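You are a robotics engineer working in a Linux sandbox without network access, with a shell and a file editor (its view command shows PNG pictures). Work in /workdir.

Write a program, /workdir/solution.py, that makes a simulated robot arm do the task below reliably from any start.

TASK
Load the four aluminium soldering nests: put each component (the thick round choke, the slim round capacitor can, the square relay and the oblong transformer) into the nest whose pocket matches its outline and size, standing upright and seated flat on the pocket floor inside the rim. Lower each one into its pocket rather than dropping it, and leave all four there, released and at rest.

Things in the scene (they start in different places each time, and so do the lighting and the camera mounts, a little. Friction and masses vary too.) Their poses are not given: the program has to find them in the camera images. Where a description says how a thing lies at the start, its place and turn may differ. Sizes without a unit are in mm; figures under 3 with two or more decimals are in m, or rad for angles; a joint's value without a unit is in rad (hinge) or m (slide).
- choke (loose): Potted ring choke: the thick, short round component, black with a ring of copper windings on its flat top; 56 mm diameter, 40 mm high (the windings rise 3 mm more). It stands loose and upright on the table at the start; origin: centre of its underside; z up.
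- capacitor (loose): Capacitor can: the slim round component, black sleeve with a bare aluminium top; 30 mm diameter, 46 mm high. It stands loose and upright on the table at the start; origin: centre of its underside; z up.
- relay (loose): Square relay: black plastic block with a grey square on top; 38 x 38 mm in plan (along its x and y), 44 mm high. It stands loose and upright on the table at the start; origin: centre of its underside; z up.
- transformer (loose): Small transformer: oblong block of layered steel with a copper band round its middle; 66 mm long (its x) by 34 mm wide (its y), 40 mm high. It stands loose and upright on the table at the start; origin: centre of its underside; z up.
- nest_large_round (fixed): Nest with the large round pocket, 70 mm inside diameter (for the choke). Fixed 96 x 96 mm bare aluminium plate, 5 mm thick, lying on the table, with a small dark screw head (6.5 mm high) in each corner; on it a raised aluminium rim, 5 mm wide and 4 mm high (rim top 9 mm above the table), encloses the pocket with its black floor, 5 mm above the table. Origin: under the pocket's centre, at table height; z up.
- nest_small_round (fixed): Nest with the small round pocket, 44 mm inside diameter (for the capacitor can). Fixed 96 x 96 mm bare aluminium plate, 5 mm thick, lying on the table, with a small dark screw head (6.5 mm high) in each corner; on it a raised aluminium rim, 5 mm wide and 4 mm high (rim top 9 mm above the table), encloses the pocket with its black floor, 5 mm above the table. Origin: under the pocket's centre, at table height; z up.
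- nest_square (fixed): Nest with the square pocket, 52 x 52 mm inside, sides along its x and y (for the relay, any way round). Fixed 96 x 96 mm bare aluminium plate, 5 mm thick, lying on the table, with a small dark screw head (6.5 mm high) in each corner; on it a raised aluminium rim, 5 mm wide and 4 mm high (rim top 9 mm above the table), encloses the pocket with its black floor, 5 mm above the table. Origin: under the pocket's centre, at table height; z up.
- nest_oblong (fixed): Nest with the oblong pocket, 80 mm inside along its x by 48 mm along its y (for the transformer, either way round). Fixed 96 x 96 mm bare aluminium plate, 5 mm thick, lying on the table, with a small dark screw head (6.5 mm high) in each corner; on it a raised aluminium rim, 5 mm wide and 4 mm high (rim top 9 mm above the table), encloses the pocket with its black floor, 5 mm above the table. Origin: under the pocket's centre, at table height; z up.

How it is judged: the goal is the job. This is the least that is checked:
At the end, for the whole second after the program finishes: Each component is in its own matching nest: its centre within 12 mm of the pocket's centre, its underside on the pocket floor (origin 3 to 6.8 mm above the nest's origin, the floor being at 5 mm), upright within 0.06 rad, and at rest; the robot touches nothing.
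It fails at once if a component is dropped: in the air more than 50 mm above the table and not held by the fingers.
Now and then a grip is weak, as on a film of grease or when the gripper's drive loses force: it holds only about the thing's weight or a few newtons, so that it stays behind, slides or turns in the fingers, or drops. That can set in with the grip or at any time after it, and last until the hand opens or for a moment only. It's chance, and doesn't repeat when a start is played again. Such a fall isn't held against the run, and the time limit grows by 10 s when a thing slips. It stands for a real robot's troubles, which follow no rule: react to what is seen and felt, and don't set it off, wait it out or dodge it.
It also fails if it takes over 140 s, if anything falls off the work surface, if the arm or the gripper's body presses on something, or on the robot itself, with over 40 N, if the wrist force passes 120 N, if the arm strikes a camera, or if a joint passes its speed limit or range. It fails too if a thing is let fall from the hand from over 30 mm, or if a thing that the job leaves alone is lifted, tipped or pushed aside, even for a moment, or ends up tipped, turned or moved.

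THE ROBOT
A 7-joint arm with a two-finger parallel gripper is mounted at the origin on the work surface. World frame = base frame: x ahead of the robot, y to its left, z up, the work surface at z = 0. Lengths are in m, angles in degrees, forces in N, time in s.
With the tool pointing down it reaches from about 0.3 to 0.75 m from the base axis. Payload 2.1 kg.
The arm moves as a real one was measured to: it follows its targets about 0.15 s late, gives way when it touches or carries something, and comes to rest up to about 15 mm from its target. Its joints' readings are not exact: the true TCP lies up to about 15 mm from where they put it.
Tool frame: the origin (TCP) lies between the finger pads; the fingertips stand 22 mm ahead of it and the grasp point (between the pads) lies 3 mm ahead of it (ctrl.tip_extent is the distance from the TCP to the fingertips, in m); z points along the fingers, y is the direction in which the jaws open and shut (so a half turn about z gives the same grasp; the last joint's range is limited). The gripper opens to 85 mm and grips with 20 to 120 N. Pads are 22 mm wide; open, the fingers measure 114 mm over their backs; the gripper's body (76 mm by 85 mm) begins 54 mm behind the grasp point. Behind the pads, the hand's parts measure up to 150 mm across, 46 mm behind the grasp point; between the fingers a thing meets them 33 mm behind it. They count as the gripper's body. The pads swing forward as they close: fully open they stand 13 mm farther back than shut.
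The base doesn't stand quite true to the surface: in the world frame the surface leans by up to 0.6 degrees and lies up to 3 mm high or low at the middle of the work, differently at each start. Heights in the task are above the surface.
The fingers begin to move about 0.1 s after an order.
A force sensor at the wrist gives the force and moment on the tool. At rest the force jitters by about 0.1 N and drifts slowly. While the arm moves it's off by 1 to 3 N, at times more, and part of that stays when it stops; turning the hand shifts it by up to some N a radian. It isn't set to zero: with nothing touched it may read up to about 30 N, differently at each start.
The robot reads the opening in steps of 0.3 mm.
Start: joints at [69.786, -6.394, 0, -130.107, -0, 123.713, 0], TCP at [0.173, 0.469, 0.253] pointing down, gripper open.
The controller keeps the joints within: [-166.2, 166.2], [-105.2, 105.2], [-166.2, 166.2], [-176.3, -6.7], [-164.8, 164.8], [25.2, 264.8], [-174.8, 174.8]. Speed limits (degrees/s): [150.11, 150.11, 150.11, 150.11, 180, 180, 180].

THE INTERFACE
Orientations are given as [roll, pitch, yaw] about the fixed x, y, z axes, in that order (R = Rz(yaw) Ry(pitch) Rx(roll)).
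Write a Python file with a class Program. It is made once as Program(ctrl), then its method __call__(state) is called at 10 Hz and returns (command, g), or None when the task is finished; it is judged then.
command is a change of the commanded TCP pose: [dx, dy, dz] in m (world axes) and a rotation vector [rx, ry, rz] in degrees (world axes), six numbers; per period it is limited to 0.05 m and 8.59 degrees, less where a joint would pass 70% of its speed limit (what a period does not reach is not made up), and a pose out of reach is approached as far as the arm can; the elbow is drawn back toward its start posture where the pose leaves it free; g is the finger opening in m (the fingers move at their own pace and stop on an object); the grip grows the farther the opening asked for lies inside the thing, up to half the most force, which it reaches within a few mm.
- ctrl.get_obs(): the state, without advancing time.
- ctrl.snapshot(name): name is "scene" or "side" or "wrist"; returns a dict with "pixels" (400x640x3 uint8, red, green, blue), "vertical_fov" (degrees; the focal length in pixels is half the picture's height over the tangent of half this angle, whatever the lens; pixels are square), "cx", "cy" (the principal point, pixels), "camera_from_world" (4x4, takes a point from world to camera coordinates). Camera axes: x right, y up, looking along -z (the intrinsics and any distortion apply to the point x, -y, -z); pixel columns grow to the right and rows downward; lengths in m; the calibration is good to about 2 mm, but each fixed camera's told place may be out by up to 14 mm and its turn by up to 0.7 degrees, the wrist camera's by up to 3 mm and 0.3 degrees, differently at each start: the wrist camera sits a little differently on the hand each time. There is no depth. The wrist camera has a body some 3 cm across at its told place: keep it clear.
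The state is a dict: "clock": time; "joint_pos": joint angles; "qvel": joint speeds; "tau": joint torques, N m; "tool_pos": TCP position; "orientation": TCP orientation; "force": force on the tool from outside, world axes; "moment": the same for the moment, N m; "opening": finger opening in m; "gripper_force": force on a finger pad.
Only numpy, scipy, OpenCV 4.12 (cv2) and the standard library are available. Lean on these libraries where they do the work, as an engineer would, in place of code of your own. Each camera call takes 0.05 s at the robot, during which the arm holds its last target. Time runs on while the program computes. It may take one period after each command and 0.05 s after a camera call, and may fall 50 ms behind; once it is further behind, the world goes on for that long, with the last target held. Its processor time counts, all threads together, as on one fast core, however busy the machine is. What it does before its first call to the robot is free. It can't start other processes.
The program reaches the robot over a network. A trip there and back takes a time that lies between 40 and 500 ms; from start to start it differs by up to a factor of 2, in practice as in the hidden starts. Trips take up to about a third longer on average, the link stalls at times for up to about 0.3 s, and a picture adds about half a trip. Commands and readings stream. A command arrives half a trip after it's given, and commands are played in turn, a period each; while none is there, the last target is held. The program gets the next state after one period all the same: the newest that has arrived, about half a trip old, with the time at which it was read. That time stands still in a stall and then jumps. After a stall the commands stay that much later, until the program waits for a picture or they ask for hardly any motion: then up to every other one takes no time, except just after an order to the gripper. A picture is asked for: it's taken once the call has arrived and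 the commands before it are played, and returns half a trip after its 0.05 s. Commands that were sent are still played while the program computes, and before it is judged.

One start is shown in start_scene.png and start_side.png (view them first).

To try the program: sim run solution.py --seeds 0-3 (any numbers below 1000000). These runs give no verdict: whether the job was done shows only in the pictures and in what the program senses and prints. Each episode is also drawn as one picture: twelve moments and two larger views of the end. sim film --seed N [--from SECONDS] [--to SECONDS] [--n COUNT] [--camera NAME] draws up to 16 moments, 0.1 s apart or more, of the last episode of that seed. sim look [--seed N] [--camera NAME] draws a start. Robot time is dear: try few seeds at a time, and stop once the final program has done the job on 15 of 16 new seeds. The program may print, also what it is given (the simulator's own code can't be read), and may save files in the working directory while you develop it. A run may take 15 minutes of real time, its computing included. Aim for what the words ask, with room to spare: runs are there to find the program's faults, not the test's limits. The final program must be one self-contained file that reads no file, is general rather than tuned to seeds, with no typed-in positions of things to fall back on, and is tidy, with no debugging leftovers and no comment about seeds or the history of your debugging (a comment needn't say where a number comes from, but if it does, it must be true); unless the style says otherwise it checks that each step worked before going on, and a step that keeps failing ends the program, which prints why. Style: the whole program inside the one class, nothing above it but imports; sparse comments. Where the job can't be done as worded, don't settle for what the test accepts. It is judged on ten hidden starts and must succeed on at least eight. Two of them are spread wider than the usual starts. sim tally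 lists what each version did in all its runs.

View /workdir/start_scene.png

View /workdir/start_side.png

```bash
cd /workdir; ls -la; sim --help; sim run --help; sim look --help; sim film --help; nproc; python3 -c "import cv2, scipy; print(cv2.__version__, scipy.__version__)"
```

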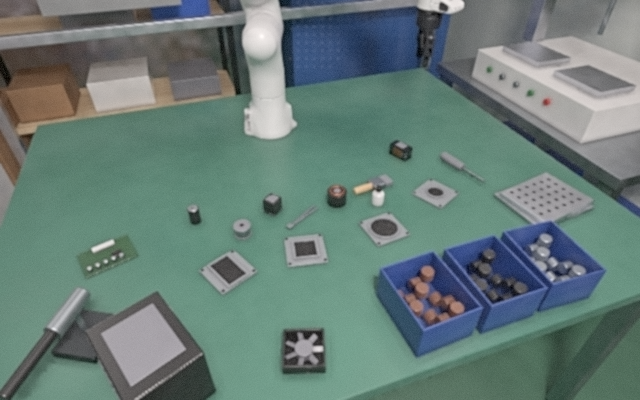

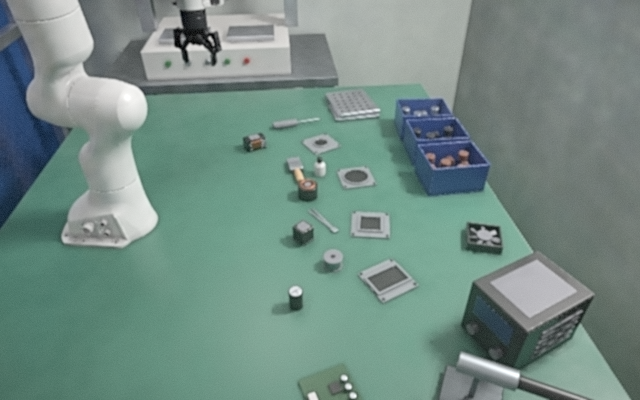

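```text
total 712
drwxr-xr-x  3 agent agent   4096 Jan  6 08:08 .
drwxr-xr-x 23 root  root    4096 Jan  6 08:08 ..
drwxr-xr-x  2 agent agent   4096 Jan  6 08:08 pics
-rw-r--r--  1 agent agent 371637 Jan  1  1970 start_scene.png
-rw-r--r--  1 agent agent 343003 Jan  1  1970 start_side.png
usage: sim [-h] {run,look,film,tally} ...

positional arguments:
  {run,look,film,tally}

options:
  -h, --help            show this help message and exit
usage: sim run [-h] [--seeds SEEDS] [--film] program

positional arguments:
  program

options:
  -h, --help     show this help message and exit
  --seeds SEEDS
  --film
usage: sim look [-h] [--seed SEED] [--camera CAMERA]

options:
  -h, --help       show this help message and exit
  --seed SEED
  --camera CAMERA
usage: sim film [-h] [--seed SEED] [--from START] [--to STOP] [--n N]
                [--camera CAMERA]

options:
  -h, --help       show this help message and exit
  --seed SEED
  --from START
  --to STOP
  --n N
  --camera CAMERA
4
4.12.0 1.16.1
```

```bash
cd /workdir; for s in 1 2 3 4 5 6; do sim look --seed $s --camera scene; done; sim look --seed 1 --camera wrist; ls pics; sim tally
```

```text
picture: /workdir/pics/look_1.png
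picture: /workdir/pics/look_2.png
picture: /workdir/pics/look_3.png
picture: /workdir/pics/look_4.png
picture: /workdir/pics/look_5.png
picture: /workdir/pics/look_6.png
picture: /workdir/pics/look_7.png
look_1.png
look_2.png
look_3.png
look_4.png
look_5.png
look_6.png
look_7.png
no runs yet
```

```bash
cd /workdir; python3 -c "
import cv2,numpy as np
im=[cv2.imread(f'pics/look_{i}.png') for i in range(1,8)]
print([i.shape for i in im])
cv2.imwrite('m.png',np.vstack([np.hstack(im[i:i+2]) for i in (0,2,4)]))"
```

View /workdir/m.png

View /workdir/pics/look_7.png

```text
[(400, 640, 3), (400, 640, 3), (400, 640, 3), (400, 640, 3), (400, 640, 3), (400, 640, 3), (400, 640, 3)]
```

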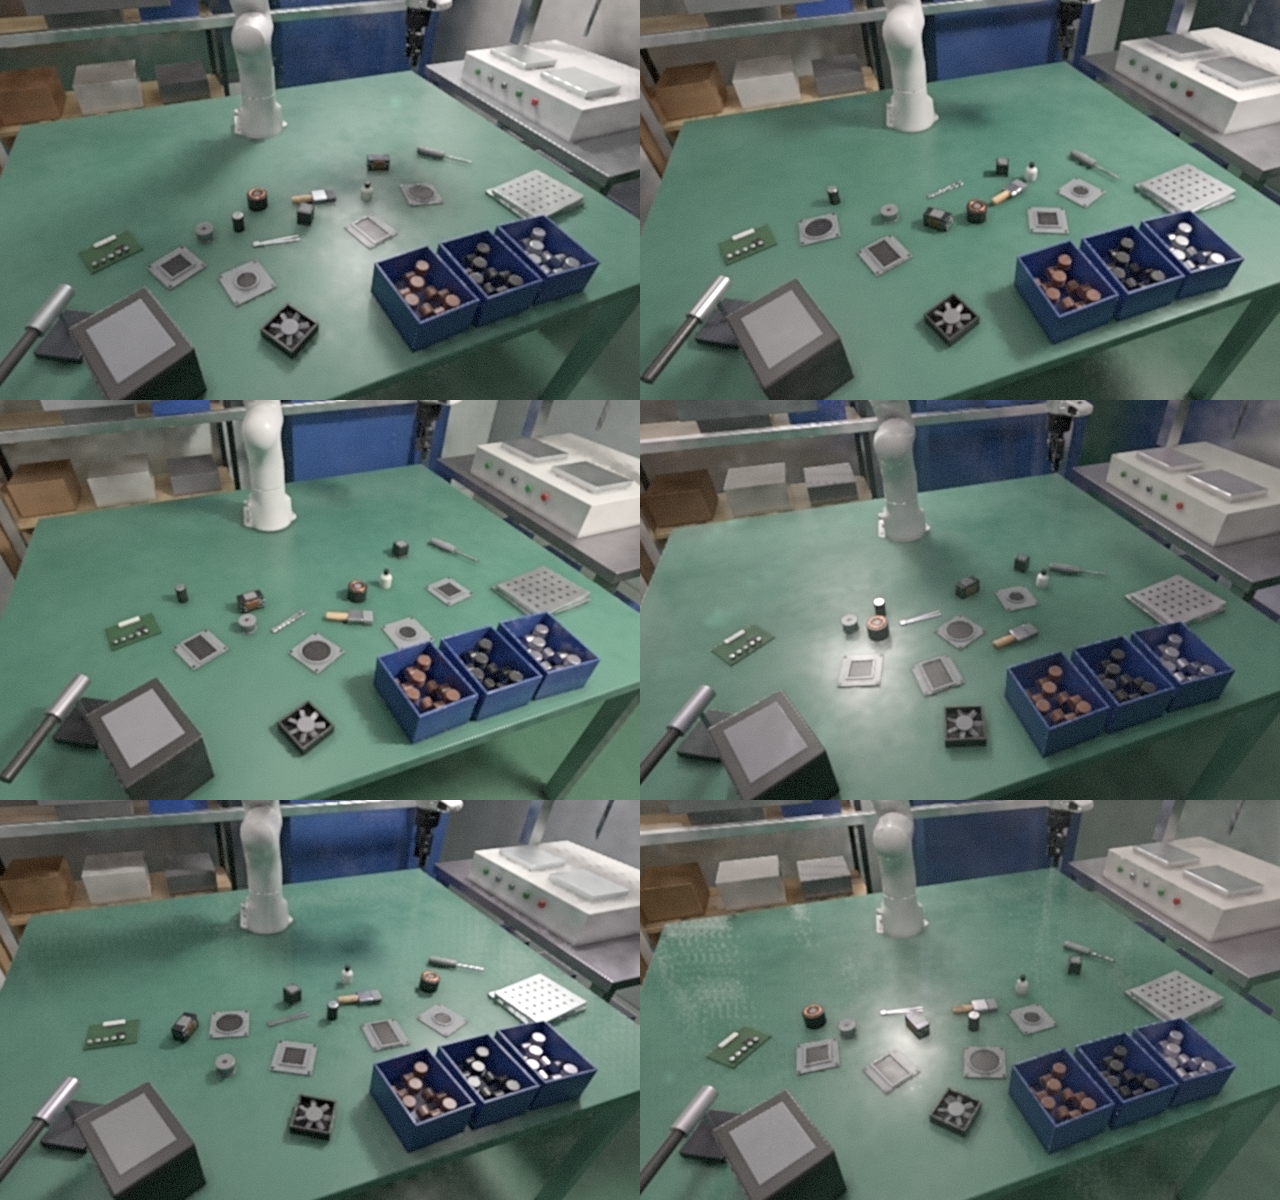

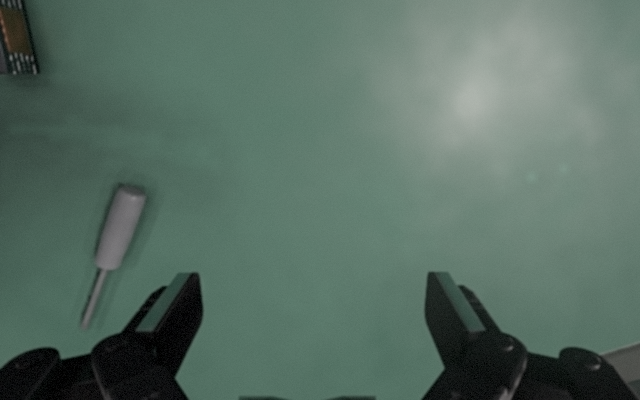

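```bash
cd /workdir; mkdir -p data; cat > probe0.py <<'E'
import numpy as np, cv2, pickle, time
from scipy.spatial.transform import Rotation as Ro
np.set_printoptions(precision=4,suppress=True,linewidth=200)
class Program:
    def __init__(s,ctrl):
        s.c=ctrl; s.g=s.run(); s.log=[]; s.shots=[]
    def __call__(s,st):
        s.st=st; s.log.append((dict(st),getattr(s,'p',None),getattr(s,'R',None)))
        return next(s.g,None)
    def snap(s,n):
        d=s.c.snapshot(n); o=s.c.get_obs(); s.shots.append((n,d,o)); return d
    def go(s,p,R,v=0.03):
        p0=s.p; R0=s.R; p=np.array(p); rv=(R*R0.inv()).as_rotvec()
        n=int(max(np.linalg.norm(p-p0)/v,np.degrees(np.linalg.norm(rv))/6,2)*1.5)+1
        for i in range(1,n+1):
            u=i/n; u=u*u*(3-2*u); q=p0+(p-p0)*u; Q=Ro.from_rotvec(rv*u)*R0
            c=np.r_[q-s.p,(Q*s.R.inv()).as_rotvec(degrees=True)]; s.p=q; s.R=Q
            yield c,0.085
        for i in range(10): yield np.zeros(6),0.085
        print(s.st['clock'],p,s.st['tool_pos'],s.st['orientation'],s.st['force'],s.st['joint_pos'])
    def run(s):
        print(s.st, s.c.tip_extent,[a for a in dir(s.c) if a[0]!='_'])
        s.p=np.array(s.st['tool_pos']); s.R=Ro.from_euler('xyz',s.st['orientation'],degrees=True)
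        for n in ('scene','side','wrist'):
            d=s.snap(n); print(n,{k:v for k,v in d.items() if k!='pixels'}); T=np.linalg.inv(d['camera_from_world']); print(T, s.c.get_obs()['clock'])
        H=np.eye(4);H[:3,:3]=s.R.as_matrix();H[:3,3]=s.p
        print('hand-eye',np.linalg.inv(H)@T)
        yaw=s.st['orientation'][2]
        for p,y in [((.42,.3,.3),yaw-30),((.48,.1,.3),yaw-70),((.48,-.1,.3),yaw-70),((.45,-.3,.3),yaw-70)]:
            yield from s.go(p,Ro.from_euler('xyz',[180,0,y],degrees=True))
            s.snap('wrist')
        pickle.dump((s.shots,s.log),open('data/p0.pkl','wb'))
E
sim run probe0.py --seeds 1
```

```text
seed 1: ran (12.05 s)
  peaks (forces smoothed over 0.04 s; joint_speed as a share of its limit): {'wrist_N': 1.41, 'joint_speed': 0.18}
  printed:
    {'clock': 0.0, 'joint_pos': array([  69.7863,   -6.0887,    0.0019, -130.0687,    0.    ,  123.722 ,   -0.0001]), 'qvel': array([-0.0501, -0.0047,  0.0607,  0.0247,  0.0317,  0.0276,  0.0609]), 'tau': array([ -0.2606, -27.9263,  -0.3082,  23.6274,   0.7058,   2.5871,  -0.044 ]), 'tool_pos': array([0.1727, 0.4691, 0.251 ]), 'orientation': array([179.9998,   0.258 ,  69.7882]), 'force': array([ 0.6921, -4.6829, -2.0891]), 'moment': array([-0.0495,  0.0091, -0.0536]), 'gripper_force': 0.0, 'opening': 0.085428} 0.022 ['PlanningError', 'get_obs', 'snapshot', 'tip_extent']
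    scene {'vertical_fov': 51.79006889490756, 'cx': 315.2400418319453, 'cy': 201.71936686209926, 'camera_from_world': array([[ 0.3504,  0.9366,  0.0082, -0.1919],
           [-0.5716,  0.2069,  0.794 ,  0.2652],
           [ 0.7419, -0.2829,  0.6078, -1.4602],
           [ 0.    ,  0.    ,  0.    ,  1.    ]])}
    [[ 0.3504 -0.5716  0.7419  1.3022]
     [ 0.9366  0.2069 -0.2829 -0.2883]
     [ 0.0082  0.794   0.6078  0.6785]
     [ 0.      0.      0.      1.    ]] 0.175
    side {'vertical_fov': 47.476932532979845, 'cx': 324.23779723424224, 'cy': 200.0679859191528, 'camera_from_world': array([[ 0.9914, -0.1267, -0.0336, -0.5028],
           [ 0.1031,  0.5957,  0.7966, -0.0781],
           [-0.0809, -0.7931,  0.6036, -1.1732],
           [ 0.    ,  0.    ,  0.    ,  1.    ]])}
    [[ 0.9914  0.1031 -0.0809  0.4116]
     [-0.1267  0.5957 -0.7931 -0.9477]
     [-0.0336  0.7966  0.6036  0.7535]
     [ 0.      0.      0.      1.    ]] 0.425
    wrist {'vertical_fov': 54.94156641747873, 'cx': 323.0133357884037, 'cy': 197.13780679012513, 'camera_from_world': array([[-0.9387,  0.3446, -0.0001, -0.0006],
           [-0.3286, -0.8951, -0.3015,  0.5155],
           [-0.104 , -0.283 ,  0.9535, -0.2288],
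           [ 0.    ,  0.    ,  0.    ,  1.    ]])}
    [[-0.9387 -0.3286 -0.104   0.145 ]
     [ 0.3446 -0.8951 -0.283   0.3969]
     [-0.0001 -0.3015  0.9535  0.3736]
     [ 0.      0.      0.      1.    ]] 0.6833
    hand-eye [[-0.0009 -0.9521 -0.3058 -0.0779]
     [-1.      0.0009  0.0002 -0.0011]
     [ 0.0001  0.3058 -0.9521 -0.1223]
     [ 0.      0.      0.      1.    ]]
    3.2917 [0.42 0.3  0.3 ] [0.4215 0.3018 0.2986] [179.7543  -1.6068  39.4905] [ 0.1458 -4.5315 -2.2636] [  47.0757   -7.0444  -11.0377 -124.122    -1.7071  118.8149   -2.5849]
    5.675 [0.48 0.1  0.3 ] [0.4854 0.1014 0.2998] [-179.827    -0.6456    0.9174] [-0.8543 -4.4572 -2.0936] [  24.4837  -10.4038  -12.1159 -127.2466   -2.4095  117.7165   12.739 ]
    8.05 [ 0.48 -0.1   0.3 ] [ 0.4788 -0.0997  0.2996] [179.6826  -0.5821  -0.9473] [-0.8639 -4.4056 -2.1303] [   3.7551  -11.6943  -14.6442 -128.4588   -3.5616  117.7167   -8.0242]
    10.425 [ 0.45 -0.3   0.3 ] [ 0.45   -0.3022  0.2985] [178.7458  -0.6668  -0.8473] [-0.7737 -4.5993 -1.9986] [ -17.8104   -2.7136  -15.5732 -119.1032   -1.6122  117.7165  -31.7857]
seed 1 drawn, picture: /workdir/pics/film_1_1.png
1 run
```

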